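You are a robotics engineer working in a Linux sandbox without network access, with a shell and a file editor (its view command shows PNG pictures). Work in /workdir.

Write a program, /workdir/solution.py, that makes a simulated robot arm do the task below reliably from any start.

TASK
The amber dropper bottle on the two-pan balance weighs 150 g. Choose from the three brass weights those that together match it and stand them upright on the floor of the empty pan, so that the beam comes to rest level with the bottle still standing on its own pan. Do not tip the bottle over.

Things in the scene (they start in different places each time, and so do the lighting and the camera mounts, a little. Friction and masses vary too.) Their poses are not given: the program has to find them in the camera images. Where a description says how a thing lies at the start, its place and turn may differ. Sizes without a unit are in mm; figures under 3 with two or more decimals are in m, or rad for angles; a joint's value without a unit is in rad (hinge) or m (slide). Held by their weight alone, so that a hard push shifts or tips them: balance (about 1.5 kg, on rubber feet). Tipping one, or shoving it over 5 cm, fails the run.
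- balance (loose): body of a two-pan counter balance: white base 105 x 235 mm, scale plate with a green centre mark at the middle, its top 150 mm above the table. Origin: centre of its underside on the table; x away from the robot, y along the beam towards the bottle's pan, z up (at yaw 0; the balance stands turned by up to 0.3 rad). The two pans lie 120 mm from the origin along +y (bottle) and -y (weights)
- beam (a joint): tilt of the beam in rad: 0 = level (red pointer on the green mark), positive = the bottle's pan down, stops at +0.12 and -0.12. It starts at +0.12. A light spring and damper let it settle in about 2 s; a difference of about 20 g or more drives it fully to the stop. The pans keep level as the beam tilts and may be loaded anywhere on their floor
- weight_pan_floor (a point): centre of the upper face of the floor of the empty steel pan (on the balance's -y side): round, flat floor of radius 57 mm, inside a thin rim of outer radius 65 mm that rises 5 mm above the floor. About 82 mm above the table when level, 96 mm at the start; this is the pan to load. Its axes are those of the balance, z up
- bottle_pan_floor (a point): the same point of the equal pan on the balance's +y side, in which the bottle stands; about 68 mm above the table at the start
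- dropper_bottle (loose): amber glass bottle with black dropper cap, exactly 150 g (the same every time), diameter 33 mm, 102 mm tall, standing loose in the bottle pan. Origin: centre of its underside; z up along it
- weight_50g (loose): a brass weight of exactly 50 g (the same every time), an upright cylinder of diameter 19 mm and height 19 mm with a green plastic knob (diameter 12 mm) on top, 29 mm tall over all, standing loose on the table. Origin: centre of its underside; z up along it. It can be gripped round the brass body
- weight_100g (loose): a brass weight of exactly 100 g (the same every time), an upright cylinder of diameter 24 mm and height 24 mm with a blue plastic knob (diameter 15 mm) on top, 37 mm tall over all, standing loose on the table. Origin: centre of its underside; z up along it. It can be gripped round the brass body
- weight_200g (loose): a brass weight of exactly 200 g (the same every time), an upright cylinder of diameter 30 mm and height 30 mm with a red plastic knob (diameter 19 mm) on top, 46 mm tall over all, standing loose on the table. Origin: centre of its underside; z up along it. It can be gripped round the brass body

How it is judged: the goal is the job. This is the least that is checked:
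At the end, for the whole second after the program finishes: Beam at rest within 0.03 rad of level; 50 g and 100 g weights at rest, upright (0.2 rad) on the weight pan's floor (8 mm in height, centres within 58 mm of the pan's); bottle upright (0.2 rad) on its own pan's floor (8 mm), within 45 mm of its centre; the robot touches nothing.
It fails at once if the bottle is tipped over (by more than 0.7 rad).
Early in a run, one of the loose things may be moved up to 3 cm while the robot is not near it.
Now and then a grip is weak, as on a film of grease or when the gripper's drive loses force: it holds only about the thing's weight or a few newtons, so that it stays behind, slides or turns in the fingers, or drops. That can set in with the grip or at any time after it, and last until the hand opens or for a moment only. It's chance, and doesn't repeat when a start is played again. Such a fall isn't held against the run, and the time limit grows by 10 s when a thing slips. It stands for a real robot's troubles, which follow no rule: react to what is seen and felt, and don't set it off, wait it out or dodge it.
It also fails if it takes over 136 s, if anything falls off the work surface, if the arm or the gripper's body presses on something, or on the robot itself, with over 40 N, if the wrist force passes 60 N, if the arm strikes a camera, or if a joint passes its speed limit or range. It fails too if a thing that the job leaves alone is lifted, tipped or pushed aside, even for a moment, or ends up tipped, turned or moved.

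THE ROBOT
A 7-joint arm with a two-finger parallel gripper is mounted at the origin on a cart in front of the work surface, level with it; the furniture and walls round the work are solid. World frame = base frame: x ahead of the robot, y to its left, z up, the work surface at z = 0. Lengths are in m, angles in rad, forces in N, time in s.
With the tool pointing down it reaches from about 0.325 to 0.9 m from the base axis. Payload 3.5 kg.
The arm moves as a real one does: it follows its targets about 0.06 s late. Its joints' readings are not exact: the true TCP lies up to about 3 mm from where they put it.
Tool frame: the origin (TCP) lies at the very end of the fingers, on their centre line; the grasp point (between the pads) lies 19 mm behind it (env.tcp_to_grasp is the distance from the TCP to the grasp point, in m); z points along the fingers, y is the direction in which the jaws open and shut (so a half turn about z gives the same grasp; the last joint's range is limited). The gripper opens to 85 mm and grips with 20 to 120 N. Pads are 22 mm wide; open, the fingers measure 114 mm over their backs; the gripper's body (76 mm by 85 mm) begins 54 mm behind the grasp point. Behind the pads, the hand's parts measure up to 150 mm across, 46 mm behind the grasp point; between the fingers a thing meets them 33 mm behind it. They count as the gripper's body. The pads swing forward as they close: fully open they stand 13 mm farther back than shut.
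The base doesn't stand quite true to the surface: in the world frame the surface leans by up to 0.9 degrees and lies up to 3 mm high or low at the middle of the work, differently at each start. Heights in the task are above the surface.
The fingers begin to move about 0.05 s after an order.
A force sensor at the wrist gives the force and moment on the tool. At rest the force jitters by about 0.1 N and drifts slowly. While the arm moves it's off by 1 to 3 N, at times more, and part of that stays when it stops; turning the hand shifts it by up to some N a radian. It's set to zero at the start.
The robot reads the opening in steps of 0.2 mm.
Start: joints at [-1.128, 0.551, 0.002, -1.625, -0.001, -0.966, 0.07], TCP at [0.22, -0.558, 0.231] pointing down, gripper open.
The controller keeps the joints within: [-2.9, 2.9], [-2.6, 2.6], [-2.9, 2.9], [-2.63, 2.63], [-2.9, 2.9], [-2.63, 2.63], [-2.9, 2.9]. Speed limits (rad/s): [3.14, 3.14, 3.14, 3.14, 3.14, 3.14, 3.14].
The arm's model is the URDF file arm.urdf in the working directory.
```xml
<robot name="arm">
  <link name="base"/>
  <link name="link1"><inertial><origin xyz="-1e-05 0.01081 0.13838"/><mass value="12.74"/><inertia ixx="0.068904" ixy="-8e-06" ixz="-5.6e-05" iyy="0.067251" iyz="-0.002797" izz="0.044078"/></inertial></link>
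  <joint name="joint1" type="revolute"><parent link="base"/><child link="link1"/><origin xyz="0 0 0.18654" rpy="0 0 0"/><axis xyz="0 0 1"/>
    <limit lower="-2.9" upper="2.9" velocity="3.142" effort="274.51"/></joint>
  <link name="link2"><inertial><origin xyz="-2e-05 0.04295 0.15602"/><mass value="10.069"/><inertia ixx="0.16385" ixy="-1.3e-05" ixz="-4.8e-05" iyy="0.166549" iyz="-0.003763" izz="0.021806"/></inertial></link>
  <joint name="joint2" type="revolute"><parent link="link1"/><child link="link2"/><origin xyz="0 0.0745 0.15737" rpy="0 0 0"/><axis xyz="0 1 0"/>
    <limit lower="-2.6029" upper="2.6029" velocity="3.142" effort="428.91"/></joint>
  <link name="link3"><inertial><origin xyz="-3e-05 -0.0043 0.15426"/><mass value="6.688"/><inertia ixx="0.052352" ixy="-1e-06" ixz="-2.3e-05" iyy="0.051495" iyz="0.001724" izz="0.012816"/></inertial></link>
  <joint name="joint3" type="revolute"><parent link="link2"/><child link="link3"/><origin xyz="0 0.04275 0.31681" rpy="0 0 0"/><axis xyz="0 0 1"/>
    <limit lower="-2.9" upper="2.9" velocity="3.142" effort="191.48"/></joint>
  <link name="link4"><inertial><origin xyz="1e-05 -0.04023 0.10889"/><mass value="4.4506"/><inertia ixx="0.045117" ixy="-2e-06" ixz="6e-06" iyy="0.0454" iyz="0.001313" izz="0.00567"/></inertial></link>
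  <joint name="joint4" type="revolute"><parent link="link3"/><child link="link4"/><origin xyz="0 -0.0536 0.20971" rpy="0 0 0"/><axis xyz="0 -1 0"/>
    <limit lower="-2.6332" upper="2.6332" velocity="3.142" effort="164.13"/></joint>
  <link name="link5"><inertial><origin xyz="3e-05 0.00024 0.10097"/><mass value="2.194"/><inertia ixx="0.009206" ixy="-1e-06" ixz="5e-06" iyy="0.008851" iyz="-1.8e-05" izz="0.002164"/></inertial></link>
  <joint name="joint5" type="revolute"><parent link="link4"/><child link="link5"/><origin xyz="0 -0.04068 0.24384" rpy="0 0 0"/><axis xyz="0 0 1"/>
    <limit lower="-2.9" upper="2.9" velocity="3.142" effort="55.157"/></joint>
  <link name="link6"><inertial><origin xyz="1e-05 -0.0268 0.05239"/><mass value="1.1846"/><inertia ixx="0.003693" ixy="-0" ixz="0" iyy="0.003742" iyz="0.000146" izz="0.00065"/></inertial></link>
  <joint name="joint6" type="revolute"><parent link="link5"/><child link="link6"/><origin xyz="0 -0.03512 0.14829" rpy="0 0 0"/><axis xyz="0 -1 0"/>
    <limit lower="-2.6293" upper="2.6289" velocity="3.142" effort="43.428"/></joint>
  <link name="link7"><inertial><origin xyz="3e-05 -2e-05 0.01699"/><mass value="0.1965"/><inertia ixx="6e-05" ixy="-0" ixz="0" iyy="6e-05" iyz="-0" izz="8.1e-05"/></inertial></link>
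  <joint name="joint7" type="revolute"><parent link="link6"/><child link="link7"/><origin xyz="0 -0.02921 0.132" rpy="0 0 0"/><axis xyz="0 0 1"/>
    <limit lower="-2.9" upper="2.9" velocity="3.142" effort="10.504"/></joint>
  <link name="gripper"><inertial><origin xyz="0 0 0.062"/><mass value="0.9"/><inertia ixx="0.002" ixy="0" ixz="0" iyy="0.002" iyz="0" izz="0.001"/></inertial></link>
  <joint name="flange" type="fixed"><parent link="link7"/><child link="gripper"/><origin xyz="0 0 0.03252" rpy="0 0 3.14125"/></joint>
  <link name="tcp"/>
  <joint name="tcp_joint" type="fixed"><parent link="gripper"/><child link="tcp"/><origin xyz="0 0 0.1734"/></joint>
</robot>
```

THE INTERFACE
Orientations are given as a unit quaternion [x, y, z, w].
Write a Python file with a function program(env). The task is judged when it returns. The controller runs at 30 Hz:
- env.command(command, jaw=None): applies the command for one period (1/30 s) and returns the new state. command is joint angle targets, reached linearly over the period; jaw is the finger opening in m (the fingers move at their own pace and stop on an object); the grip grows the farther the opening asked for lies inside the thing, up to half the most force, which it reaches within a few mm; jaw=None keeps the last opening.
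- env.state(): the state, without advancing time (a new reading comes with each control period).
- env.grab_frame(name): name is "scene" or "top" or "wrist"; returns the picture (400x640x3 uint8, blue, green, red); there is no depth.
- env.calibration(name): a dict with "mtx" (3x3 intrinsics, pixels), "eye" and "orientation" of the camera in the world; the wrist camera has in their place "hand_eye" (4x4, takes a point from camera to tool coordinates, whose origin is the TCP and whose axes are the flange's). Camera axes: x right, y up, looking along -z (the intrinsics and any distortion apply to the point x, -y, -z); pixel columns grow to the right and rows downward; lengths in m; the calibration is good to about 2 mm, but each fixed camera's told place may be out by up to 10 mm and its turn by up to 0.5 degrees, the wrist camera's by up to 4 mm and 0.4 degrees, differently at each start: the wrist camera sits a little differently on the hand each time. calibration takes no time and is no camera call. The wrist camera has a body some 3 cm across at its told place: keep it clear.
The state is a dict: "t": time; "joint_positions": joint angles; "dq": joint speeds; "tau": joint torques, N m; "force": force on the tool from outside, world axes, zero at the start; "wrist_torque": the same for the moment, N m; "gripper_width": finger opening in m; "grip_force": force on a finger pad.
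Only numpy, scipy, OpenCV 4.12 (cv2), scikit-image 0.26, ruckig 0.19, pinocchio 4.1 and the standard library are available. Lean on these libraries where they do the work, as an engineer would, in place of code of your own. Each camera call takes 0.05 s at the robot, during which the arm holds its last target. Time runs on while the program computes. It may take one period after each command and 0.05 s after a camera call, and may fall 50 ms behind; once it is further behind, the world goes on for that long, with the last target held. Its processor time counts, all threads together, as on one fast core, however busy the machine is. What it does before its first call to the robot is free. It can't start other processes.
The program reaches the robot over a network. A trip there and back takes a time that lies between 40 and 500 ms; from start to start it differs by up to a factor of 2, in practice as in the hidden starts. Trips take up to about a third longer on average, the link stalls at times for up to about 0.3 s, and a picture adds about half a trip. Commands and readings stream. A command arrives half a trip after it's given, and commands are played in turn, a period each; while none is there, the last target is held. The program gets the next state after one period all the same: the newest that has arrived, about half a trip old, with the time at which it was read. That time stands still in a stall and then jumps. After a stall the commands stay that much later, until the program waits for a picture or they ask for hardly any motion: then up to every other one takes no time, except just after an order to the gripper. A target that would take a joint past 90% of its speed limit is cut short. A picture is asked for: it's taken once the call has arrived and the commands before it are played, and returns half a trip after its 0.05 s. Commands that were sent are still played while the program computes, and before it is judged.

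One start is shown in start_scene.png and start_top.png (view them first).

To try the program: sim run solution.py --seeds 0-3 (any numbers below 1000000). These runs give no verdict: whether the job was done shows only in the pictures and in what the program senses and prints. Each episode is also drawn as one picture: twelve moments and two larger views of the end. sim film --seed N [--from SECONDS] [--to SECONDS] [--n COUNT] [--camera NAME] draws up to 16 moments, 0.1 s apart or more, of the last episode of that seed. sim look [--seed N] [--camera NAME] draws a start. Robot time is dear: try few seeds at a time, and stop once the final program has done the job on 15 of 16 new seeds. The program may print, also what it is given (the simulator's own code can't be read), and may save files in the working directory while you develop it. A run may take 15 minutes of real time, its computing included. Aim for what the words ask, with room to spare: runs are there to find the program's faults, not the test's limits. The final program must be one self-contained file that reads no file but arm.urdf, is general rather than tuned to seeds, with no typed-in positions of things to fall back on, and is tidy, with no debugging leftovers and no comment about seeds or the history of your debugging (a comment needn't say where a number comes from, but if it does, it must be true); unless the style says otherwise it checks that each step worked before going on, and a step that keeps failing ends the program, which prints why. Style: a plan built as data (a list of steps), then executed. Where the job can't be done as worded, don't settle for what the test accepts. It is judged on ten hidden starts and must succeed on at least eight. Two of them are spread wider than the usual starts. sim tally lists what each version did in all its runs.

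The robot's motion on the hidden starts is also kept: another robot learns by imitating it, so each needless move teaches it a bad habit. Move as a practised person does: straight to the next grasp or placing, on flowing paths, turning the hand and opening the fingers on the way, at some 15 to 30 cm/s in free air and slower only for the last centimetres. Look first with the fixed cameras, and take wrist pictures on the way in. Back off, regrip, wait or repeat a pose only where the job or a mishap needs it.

View /workdir/start_scene.png

View /workdir/start_top.png

```bash
cd /workdir; ls -la; sim --help; sim run --help; sim look --help; nproc; cat arm.urdf | head -5
```

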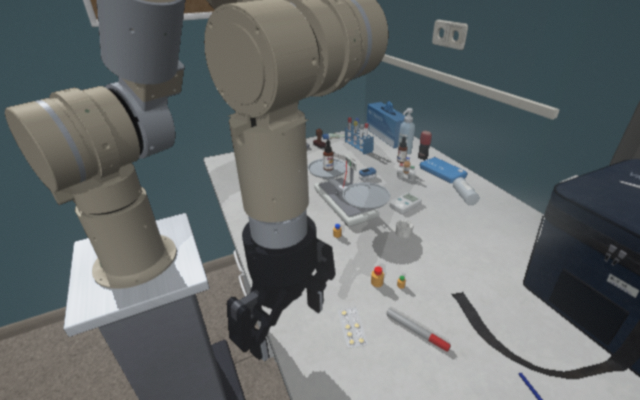

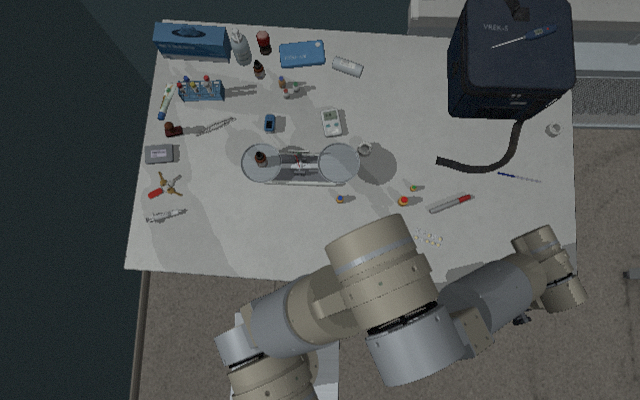

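```text
total 744
drwxr-xr-x  3 agent agent   4096 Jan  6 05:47 .
drwxr-xr-x 23 root  root    4096 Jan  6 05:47 ..
-rw-r--r--  1 agent agent   3490 Jan  1  1970 arm.urdf
drwxr-xr-x  2 agent agent   4096 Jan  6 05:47 pics
-rw-r--r--  1 agent agent 314838 Jan  1  1970 start_scene.png
-rw-r--r--  1 agent agent 428574 Jan  1  1970 start_top.png
usage: sim [-h] {run,look,film,tally} ...

positional arguments:
  {run,look,film,tally}

options:
  -h, --help            show this help message and exit
usage: sim run [-h] [--seeds SEEDS] [--film] program

positional arguments:
  program

options:
  -h, --help     show this help message and exit
  --seeds SEEDS
  --film
usage: sim look [-h] [--seed SEED] [--camera CAMERA]

options:
  -h, --help       show this help message and exit
  --seed SEED
  --camera CAMERA
4
<robot name="arm">
  <link name="base"/>
  <link name="link1"><inertial><origin xyz="-1e-05 0.01081 0.13838"/><mass value="12.74"/><inertia ixx="0.068904" ixy="-8e-06" ixz="-5.6e-05" iyy="0.067251" iyz="-0.002797" izz="0.044078"/></inertial></link>
  <joint name="joint1" type="revolute"><parent link="base"/><child link="link1"/><origin xyz="0 0 0.18654" rpy="0 0 0"/><axis xyz="0 0 1"/>
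    <limit lower="-2.9" upper="2.9" velocity="3.142" effort="274.51"/></joint>
```

```bash
cd /workdir; for s in 1 2 3 4 5 6; do sim look --seed $s --camera top; done; sim look --seed 1 --camera wrist; sim look --seed 1; ls pics
cat > probe.py <<'E'
import numpy as np, cv2, pickle, time, os
def program(env):
    d={}
    for n in ("scene","top","wrist"):
        d[n+"_cal"]=env.calibration(n); print(n,d[n+"_cal"])
        d[n]=env.grab_frame(n); print(env.state()["t"])
    d["state"]=env.state(); print(d["state"], env.tcp_to_grasp, dir(env))
    os.makedirs("data",exist_ok=True)
    pickle.dump(d,open("data/start_%d.pkl"%int(abs(d["top_cal"]["eye"][0])*1e7),"wb"))
E
sim run probe.py --seeds 0-1; ls data
```

```text
picture: /workdir/pics/look_1.png
picture: /workdir/pics/look_2.png
picture: /workdir/pics/look_3.png
picture: /workdir/pics/look_4.png
picture: /workdir/pics/look_5.png
picture: /workdir/pics/look_6.png
picture: /workdir/pics/look_7.png
picture: /workdir/pics/look_8.png
look_1.png
look_2.png
look_3.png
look_4.png
look_5.png
look_6.png
look_7.png
look_8.png
seed 0: ran (3.58 s)
  peaks (forces smoothed over 0.04 s; joint_speed as a share of its limit): {'wrist_N': 0.15, 'joint_speed': 0.0}
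  printed:
    scene {'mtx': array([[360.19011982,   0.        , 321.26869304],
           [  0.        , 360.19011982, 202.02964727],
           [  0.        ,   0.        ,   1.        ]]), 'eye': array([ 0.12507452, -0.84213606,  0.62720803]), 'orientation': array([ 0.46093522, -0.09369145, -0.21097194,  0.85688475])}
    0.5417
    top {'mtx': array([[471.99603752,   0.        , 320.34677025],
           [  0.        , 471.99603752, 204.09973032],
           [  0.        ,   0.        ,   1.        ]]), 'eye': array([ 0.21213191, -0.09925437,  1.47427201]), 'orientation': array([-0.07343852,  0.06856566,  0.70623818, -0.70080894])}
    1.275
    wrist {'mtx': array([[331.18394057,   0.        , 315.28590719],
           [  0.        , 331.18394057, 199.25722769],
           [  0.        ,   0.        ,   1.        ]]), 'hand_eye': array([[-1.31063423e-03,  9.58231875e-01,  2.85989432e-01,
             7.30383469e-02],
           [ 9.99999138e-01,  1.27990499e-03,  2.94372208e-04,
            -2.45070415e-02],
           [-8.39624686e-05,  2.85989571e-01, -9.58232726e-01,
            -1.42868598e-01],
           [ 0.00000000e+00,  0.00000000e+00,  0.00000000e+00,
             1.00000000e+00]])}
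    2.0667
    {'t': 2.0667, 'joint_positions': array([-1.12803530e+00,  5.51410678e-01,  3.32787439e-03, -1.62451355e+00,
            1.28812841e-04, -9.65639235e-01,  7.02937702e-02]), 'dq': array([ 6.49245992e-04,  8.40914210e-04, -1.03927217e-06, -4.03665930e-04,
           -1.62052075e-03,  2.15212477e-04,  3.10748807e-04]), 'tau': array([-6.97876094e-01, -6.94703437e+01, -5.75959679e+00,  1.90412332e+01,
           -1.25898707e+00, -3.99407834e-02, -3.66220199e-02]), 'force': array([ 0.22430045, -0.1335826 , -0.14560387]), 'wrist_torque': array([ 0.00397982, -0.00436639, -0.00771539]), 'grip_force': 0.0, 'gripper_width': 0.08549799999999999} 0.0187 ['MotionError', '__class__', '__delattr__', '__dict__', '__dir__', '__doc__', '__eq__', '__format__', '__ge__', '__getattribute__', '__getstate__', '__gt__', '__hash__', '__init__', '__init_subclass__', '__le__', '__lt__', '__module__', '__ne__', '__new__', '__reduce__', '__reduce_ex__', '__repr__', '__setattr__', '__sizeof__', '__str__', '__subclasshook__', '__weakref__', 'calibration', 'command', 'grab_frame', 'state', 'tcp_to_grasp']
seed 1: ran (3.73 s)
  peaks (forces smoothed over 0.04 s; joint_speed as a share of its limit): {'wrist_N': 0.33, 'joint_speed': 0.0}
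  printed:
    scene {'mtx': array([[360.19011982,   0.        , 321.26869304],
           [  0.        , 360.19011982, 202.02964727],
           [  0.        ,   0.        ,   1.        ]]), 'eye': array([ 0.15065863, -0.81680256,  0.63403001]), 'orientation': array([ 0.45363178, -0.10165941, -0.20753624,  0.86070453])}
    0.525
    top {'mtx': array([[471.99603752,   0.        , 320.34677025],
           [  0.        , 471.99603752, 204.09973032],
           [  0.        ,   0.        ,   1.        ]]), 'eye': array([ 0.22477737, -0.0949236 ,  1.46694587]), 'orientation': array([-0.05791133,  0.0597759 ,  0.71123784, -0.69800705])}
    1.35
    wrist {'mtx': array([[331.18394057,   0.        , 315.28590719],
           [  0.        , 331.18394057, 199.25722769],
           [  0.        ,   0.        ,   1.        ]]), 'hand_eye': array([[-1.31063423e-03,  9.58231875e-01,  2.85989432e-01,
             7.30382995e-02],
           [ 9.99999138e-01,  1.27990499e-03,  2.94372208e-04,
            -2.45059451e-02],
           [-8.39624686e-05,  2.85989571e-01, -9.58232726e-01,
            -1.42870223e-01],
           [ 0.00000000e+00,  0.00000000e+00,  0.00000000e+00,
             1.00000000e+00]])}
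    2.1583
    {'t': 2.1583, 'joint_positions': array([-1.12824940e+00,  5.60230843e-01,  3.21362036e-03, -1.63001555e+00,
            2.49726528e-05, -9.65491014e-01,  7.03006521e-02]), 'dq': array([-0.00090947,  0.00108308, -0.00081629, -0.00250251,  0.00027642,
            0.00188639,  0.00121377]), 'tau': array([ 6.62804347e-01, -6.61358766e+01, -5.42561935e+00,  1.70186403e+01,
           -1.14533077e+00, -8.52465615e-02,  3.20707758e-02]), 'force': array([ 0.10650596, -0.01347365, -0.11908397]), 'wrist_torque': array([ 0.00585002, -0.00204378, -0.00402849]), 'grip_force': 0.0, 'gripper_width': 0.08549799999999999} 0.0187 ['MotionError', '__class__', '__delattr__', '__dict__', '__dir__', '__doc__', '__eq__', '__format__', '__ge__', '__getattribute__', '__getstate__', '__gt__', '__hash__', '__init__', '__init_subclass__', '__le__', '__lt__', '__module__', '__ne__', '__new__', '__reduce__', '__reduce_ex__', '__repr__', '__setattr__', '__sizeof__', '__str__', '__subclasshook__', '__weakref__', 'calibration', 'command', 'grab_frame', 'state', 'tcp_to_grasp']
2 run
start_2121319.pkl
start_2247773.pkl
```

```bash
cd /workdir; python3 -c "
import cv2,numpy as np
I=[cv2.imread(f'pics/look_{i}.png') for i in range(1,9)]
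print([i.shape for i in I])
I=[cv2.resize(i,(640,400)) for i in I]
cv2.imwrite('m.png',np.vstack([np.hstack(I[i:i+2]) for i in (0,2,4,6)]))
"; ls pics data
```

View /workdir/m.png

```text
[(400, 640, 3), (400, 640, 3), (400, 640, 3), (400, 640, 3), (400, 640, 3), (400, 640, 3), (400, 640, 3), (400, 640, 3)]
data:
start_2121319.pkl
start_2247773.pkl

pics:
look_1.png
look_2.png
look_3.png
look_4.png
look_5.png
look_6.png
look_7.png
look_8.png
```

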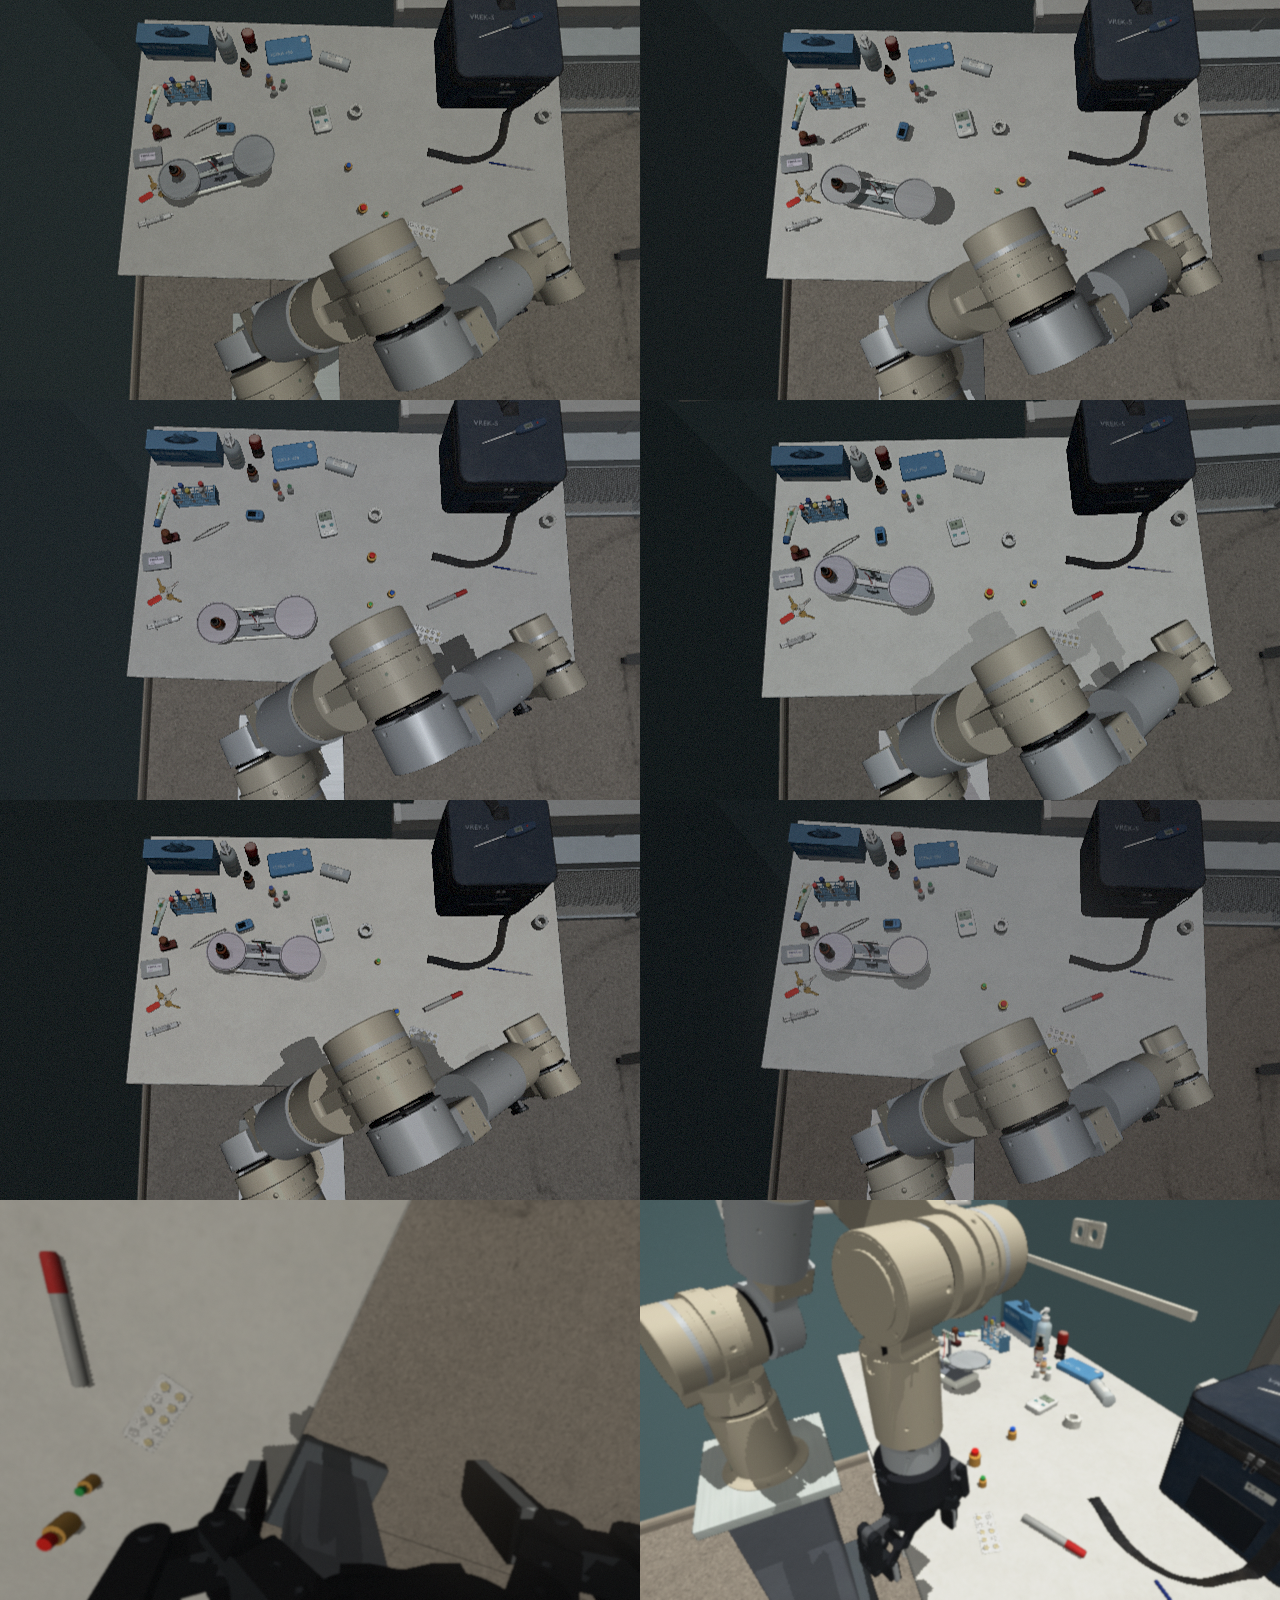

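```bash
cd /workdir; for s in 2 3 4 5 6 7; do sim look --seed $s --camera scene; done; python3 -c "
import cv2,numpy as np,pickle,glob
I=[cv2.imread(f'pics/look_{i}.png') for i in range(9,15)]
cv2.imwrite('m.png',np.vstack([np.hstack(I[i:i+2]) for i in (0,2,4)]))
R=[]
for f in sorted(glob.glob('data/*.pkl')):
    d=pickle.load(open(f,'rb'))
    R.append(cv2.resize(d['top'][120:230,150:440],None,fx=5,fy=5,interpolation=cv2.INTER_CUBIC))
d=pickle.load(open(sorted(glob.glob('data/*.pkl'))[0],'rb'))
R.append(cv2.resize(d['scene'][130:300,220:510],None,fx=5,fy=5,interpolation=cv2.INTER_CUBIC))
cv2.imwrite('z.png',np.vstack(R))
"
```

View /workdir/m.png

View /workdir/z.png

```text
picture: /workdir/pics/look_9.png
picture: /workdir/pics/look_10.png
picture: /workdir/pics/look_11.png
picture: /workdir/pics/look_12.png
picture: /workdir/pics/look_13.png
picture: /workdir/pics/look_14.png
```

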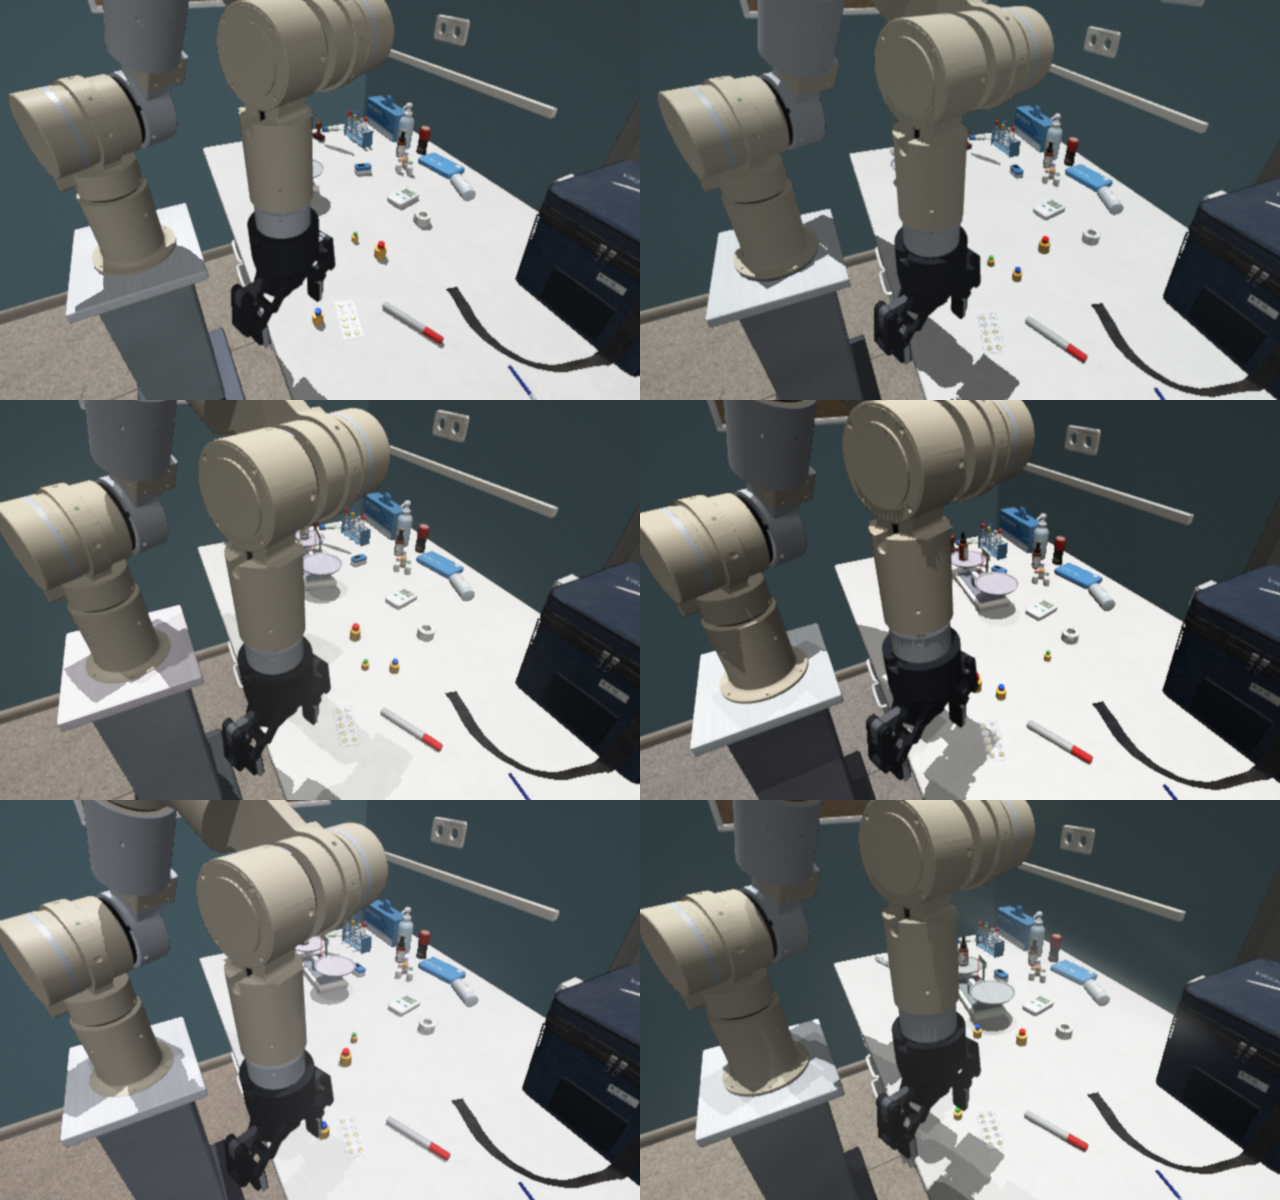

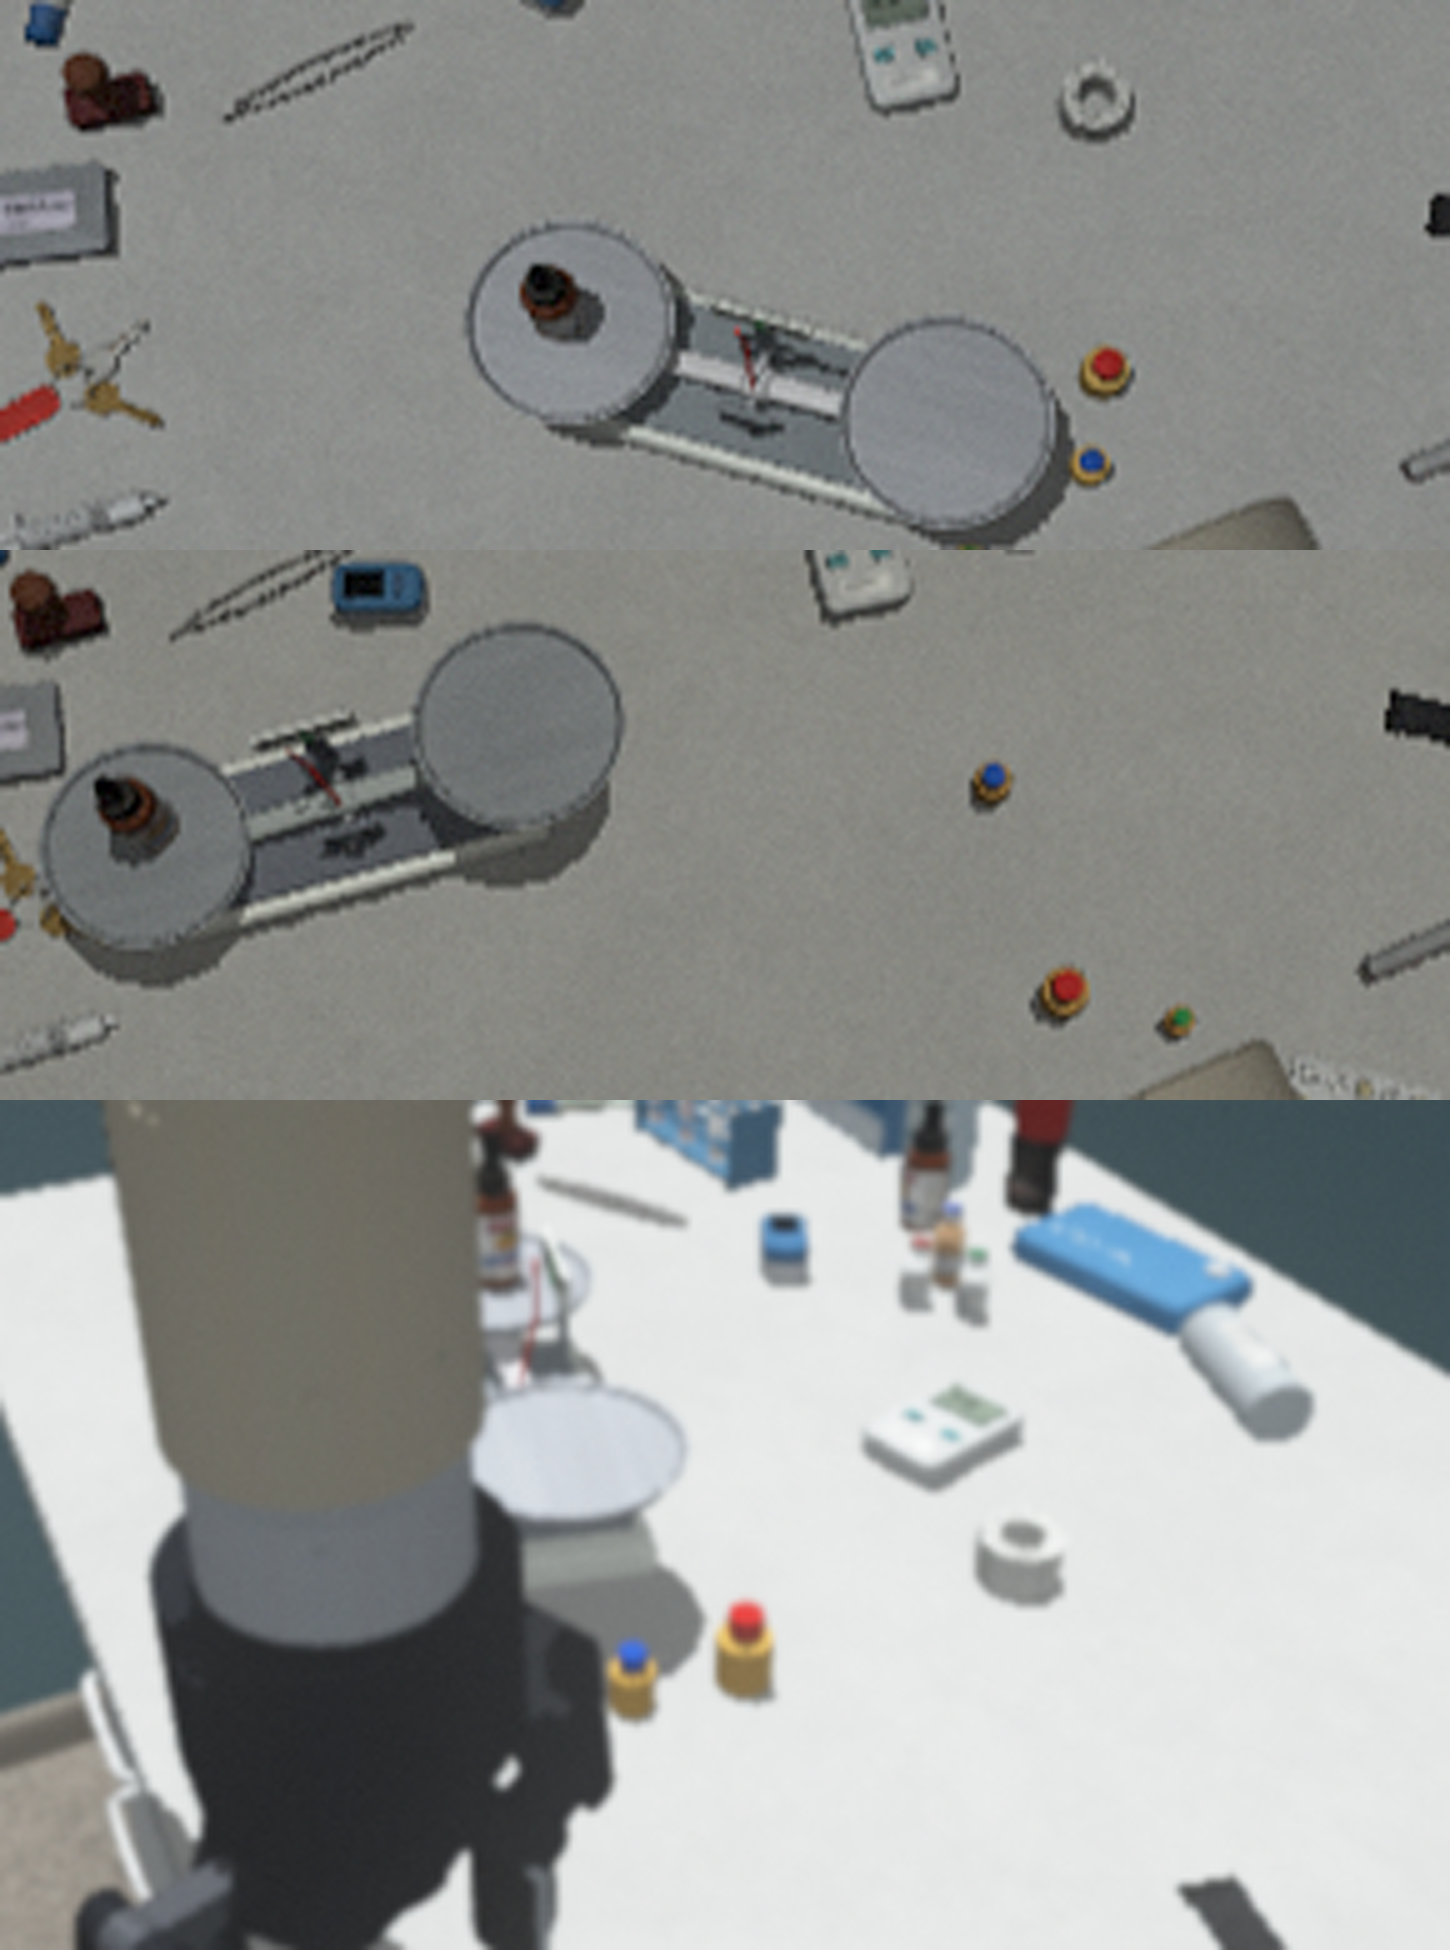

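```bash
cd /workdir; mkdir -p looks; for s in 0 $(seq 7 41); do p=$(sim look --seed $s --camera top | awk '{print $2}'); cp $p looks/top_$s.png; done; python3 -c "
import cv2,numpy as np
I=[]
for s in [0]+list(range(7,42)):
    i=cv2.resize(cv2.imread(f'looks/top_{s}.png')[90:280,140:470],None,fx=1.3,fy=1.3); cv2.putText(i,str(s),(5,20),0,.7,(0,255,255),2); I.append(i)
cv2.imwrite('m.png',np.vstack([np.hstack(I[i:i+4]) for i in range(0,36,4)]))
"
```

View /workdir/m.png

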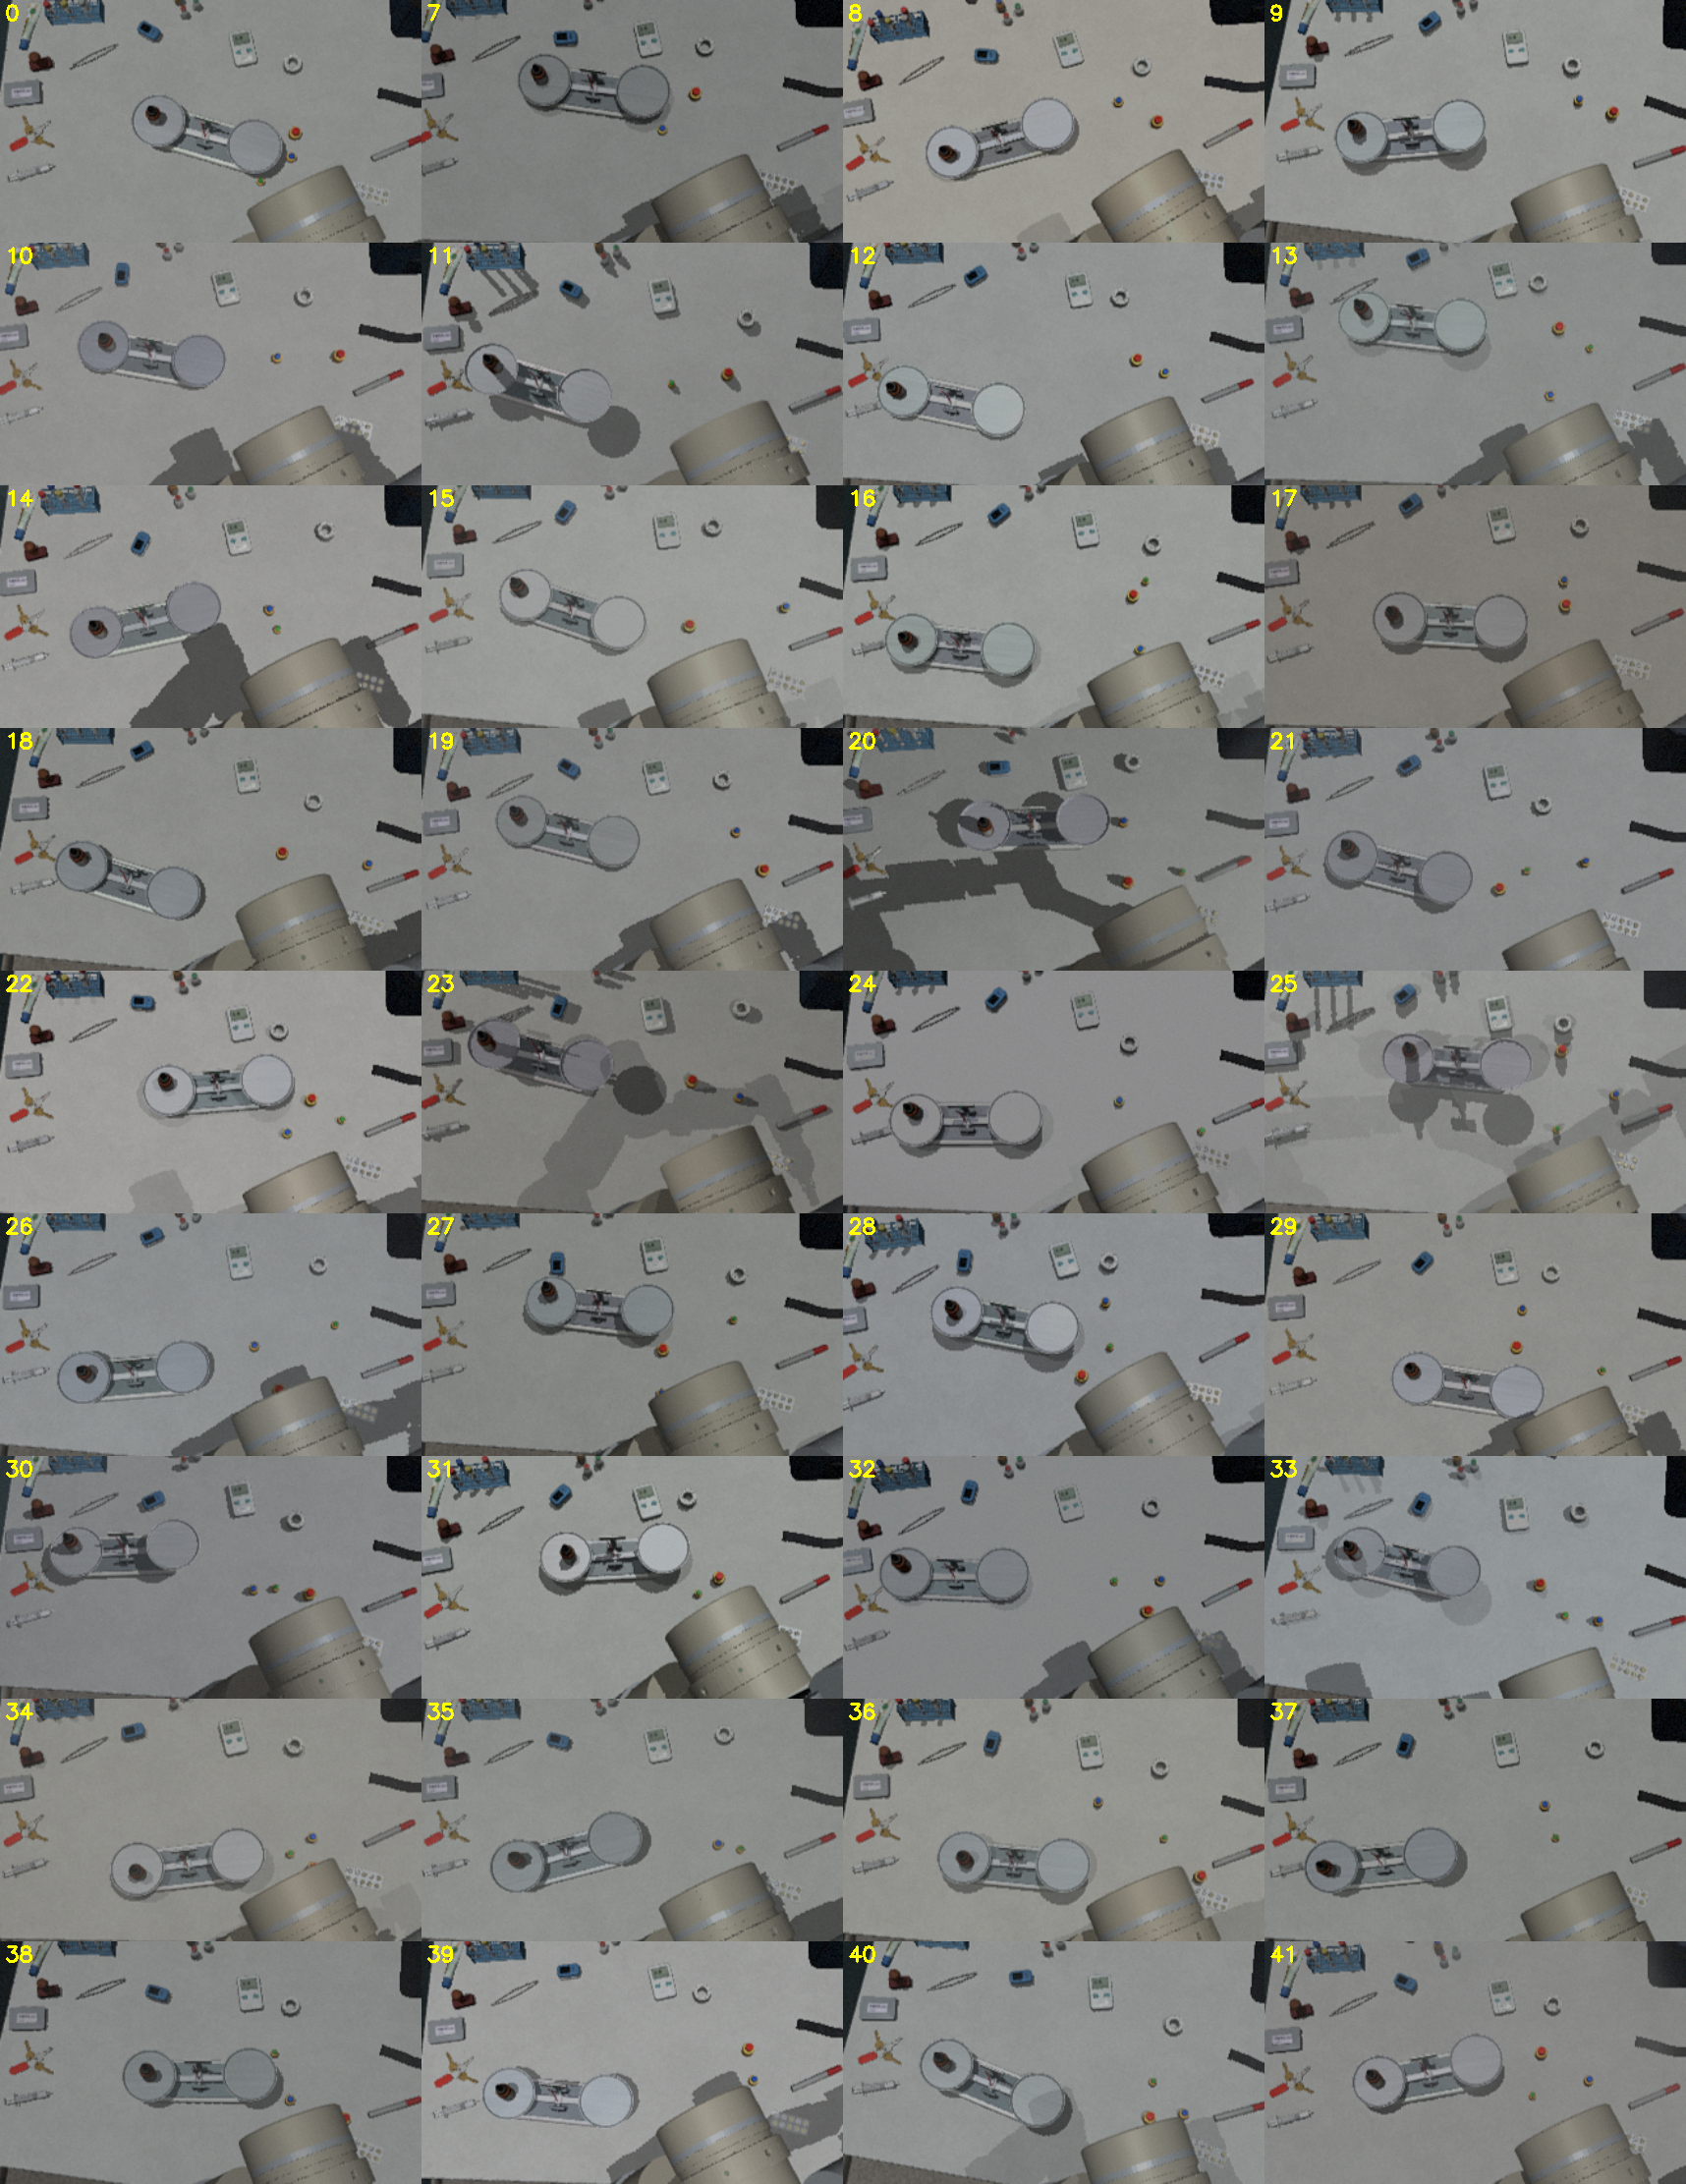

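```bash
cd /workdir; cat > t.py <<'E'
import numpy as np, pinocchio as pin, pickle, glob
from scipy.spatial.transform import Rotation as R
m=pin.buildModelFromUrdf('arm.urdf');d=m.createData()
pin.framesForwardKinematics(m,d,np.array([-1.128,0.551,0.002,-1.625,-0.001,-0.966,0.07]));print(d.oMf[m.getFrameId('tcp')])
def bp(c,u,v,z):
    K=c['mtx'];r=R.from_quat(c['orientation']).apply([(u-K[0,2])/K[0,0],-(v-K[1,2])/K[1,1],-1]);return (c['eye']+r*(z-c['eye'][2])/r[2]).round(3)
D=[pickle.load(open(f,'rb')) for f in sorted(glob.glob('data/start*'))]
c=D[0]['top_cal']
for n,u,v,z in [('pan',950,422,.101),('bpan',572,325,.073),('blue',1092,461,.035),('red',1108,363,.044),('green',965,560,.027),('tape',1097,97,.02)]: print(n,bp(c,150+u/5-.4,120+v/5-.4,z))
print(bp(D[0]['scene_cal'],220+632/5-.4,130+(1655-1100)/5-.4,.032))
for u,v in [(130,268),(160,22),(575,35),(575,280),(280,85)]: print(bp(c,u,v,0))
E
python3 t.py
```

```text
  R =
    0.366656    -0.930357  2.79712e-05
   -0.930357    -0.366656  0.000463266
-0.000420746 -0.000195882           -1
  p =   0.21976 -0.557956  0.231379

pan [ 0.492 -0.148  0.101]
bpan [0.56  0.081 0.073]
blue [ 0.48  -0.238  0.035]
red [ 0.54  -0.249  0.044]
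green [ 0.42  -0.158  0.027]
tape [ 0.722 -0.249  0.02 ]
[ 0.48  -0.23   0.032]
[0.315 0.504 0.   ]
[1.162 0.462 0.   ]
[ 1.096 -0.966  0.   ]
[ 0.268 -0.871  0.   ]
[0.923 0.043 0.   ]
```

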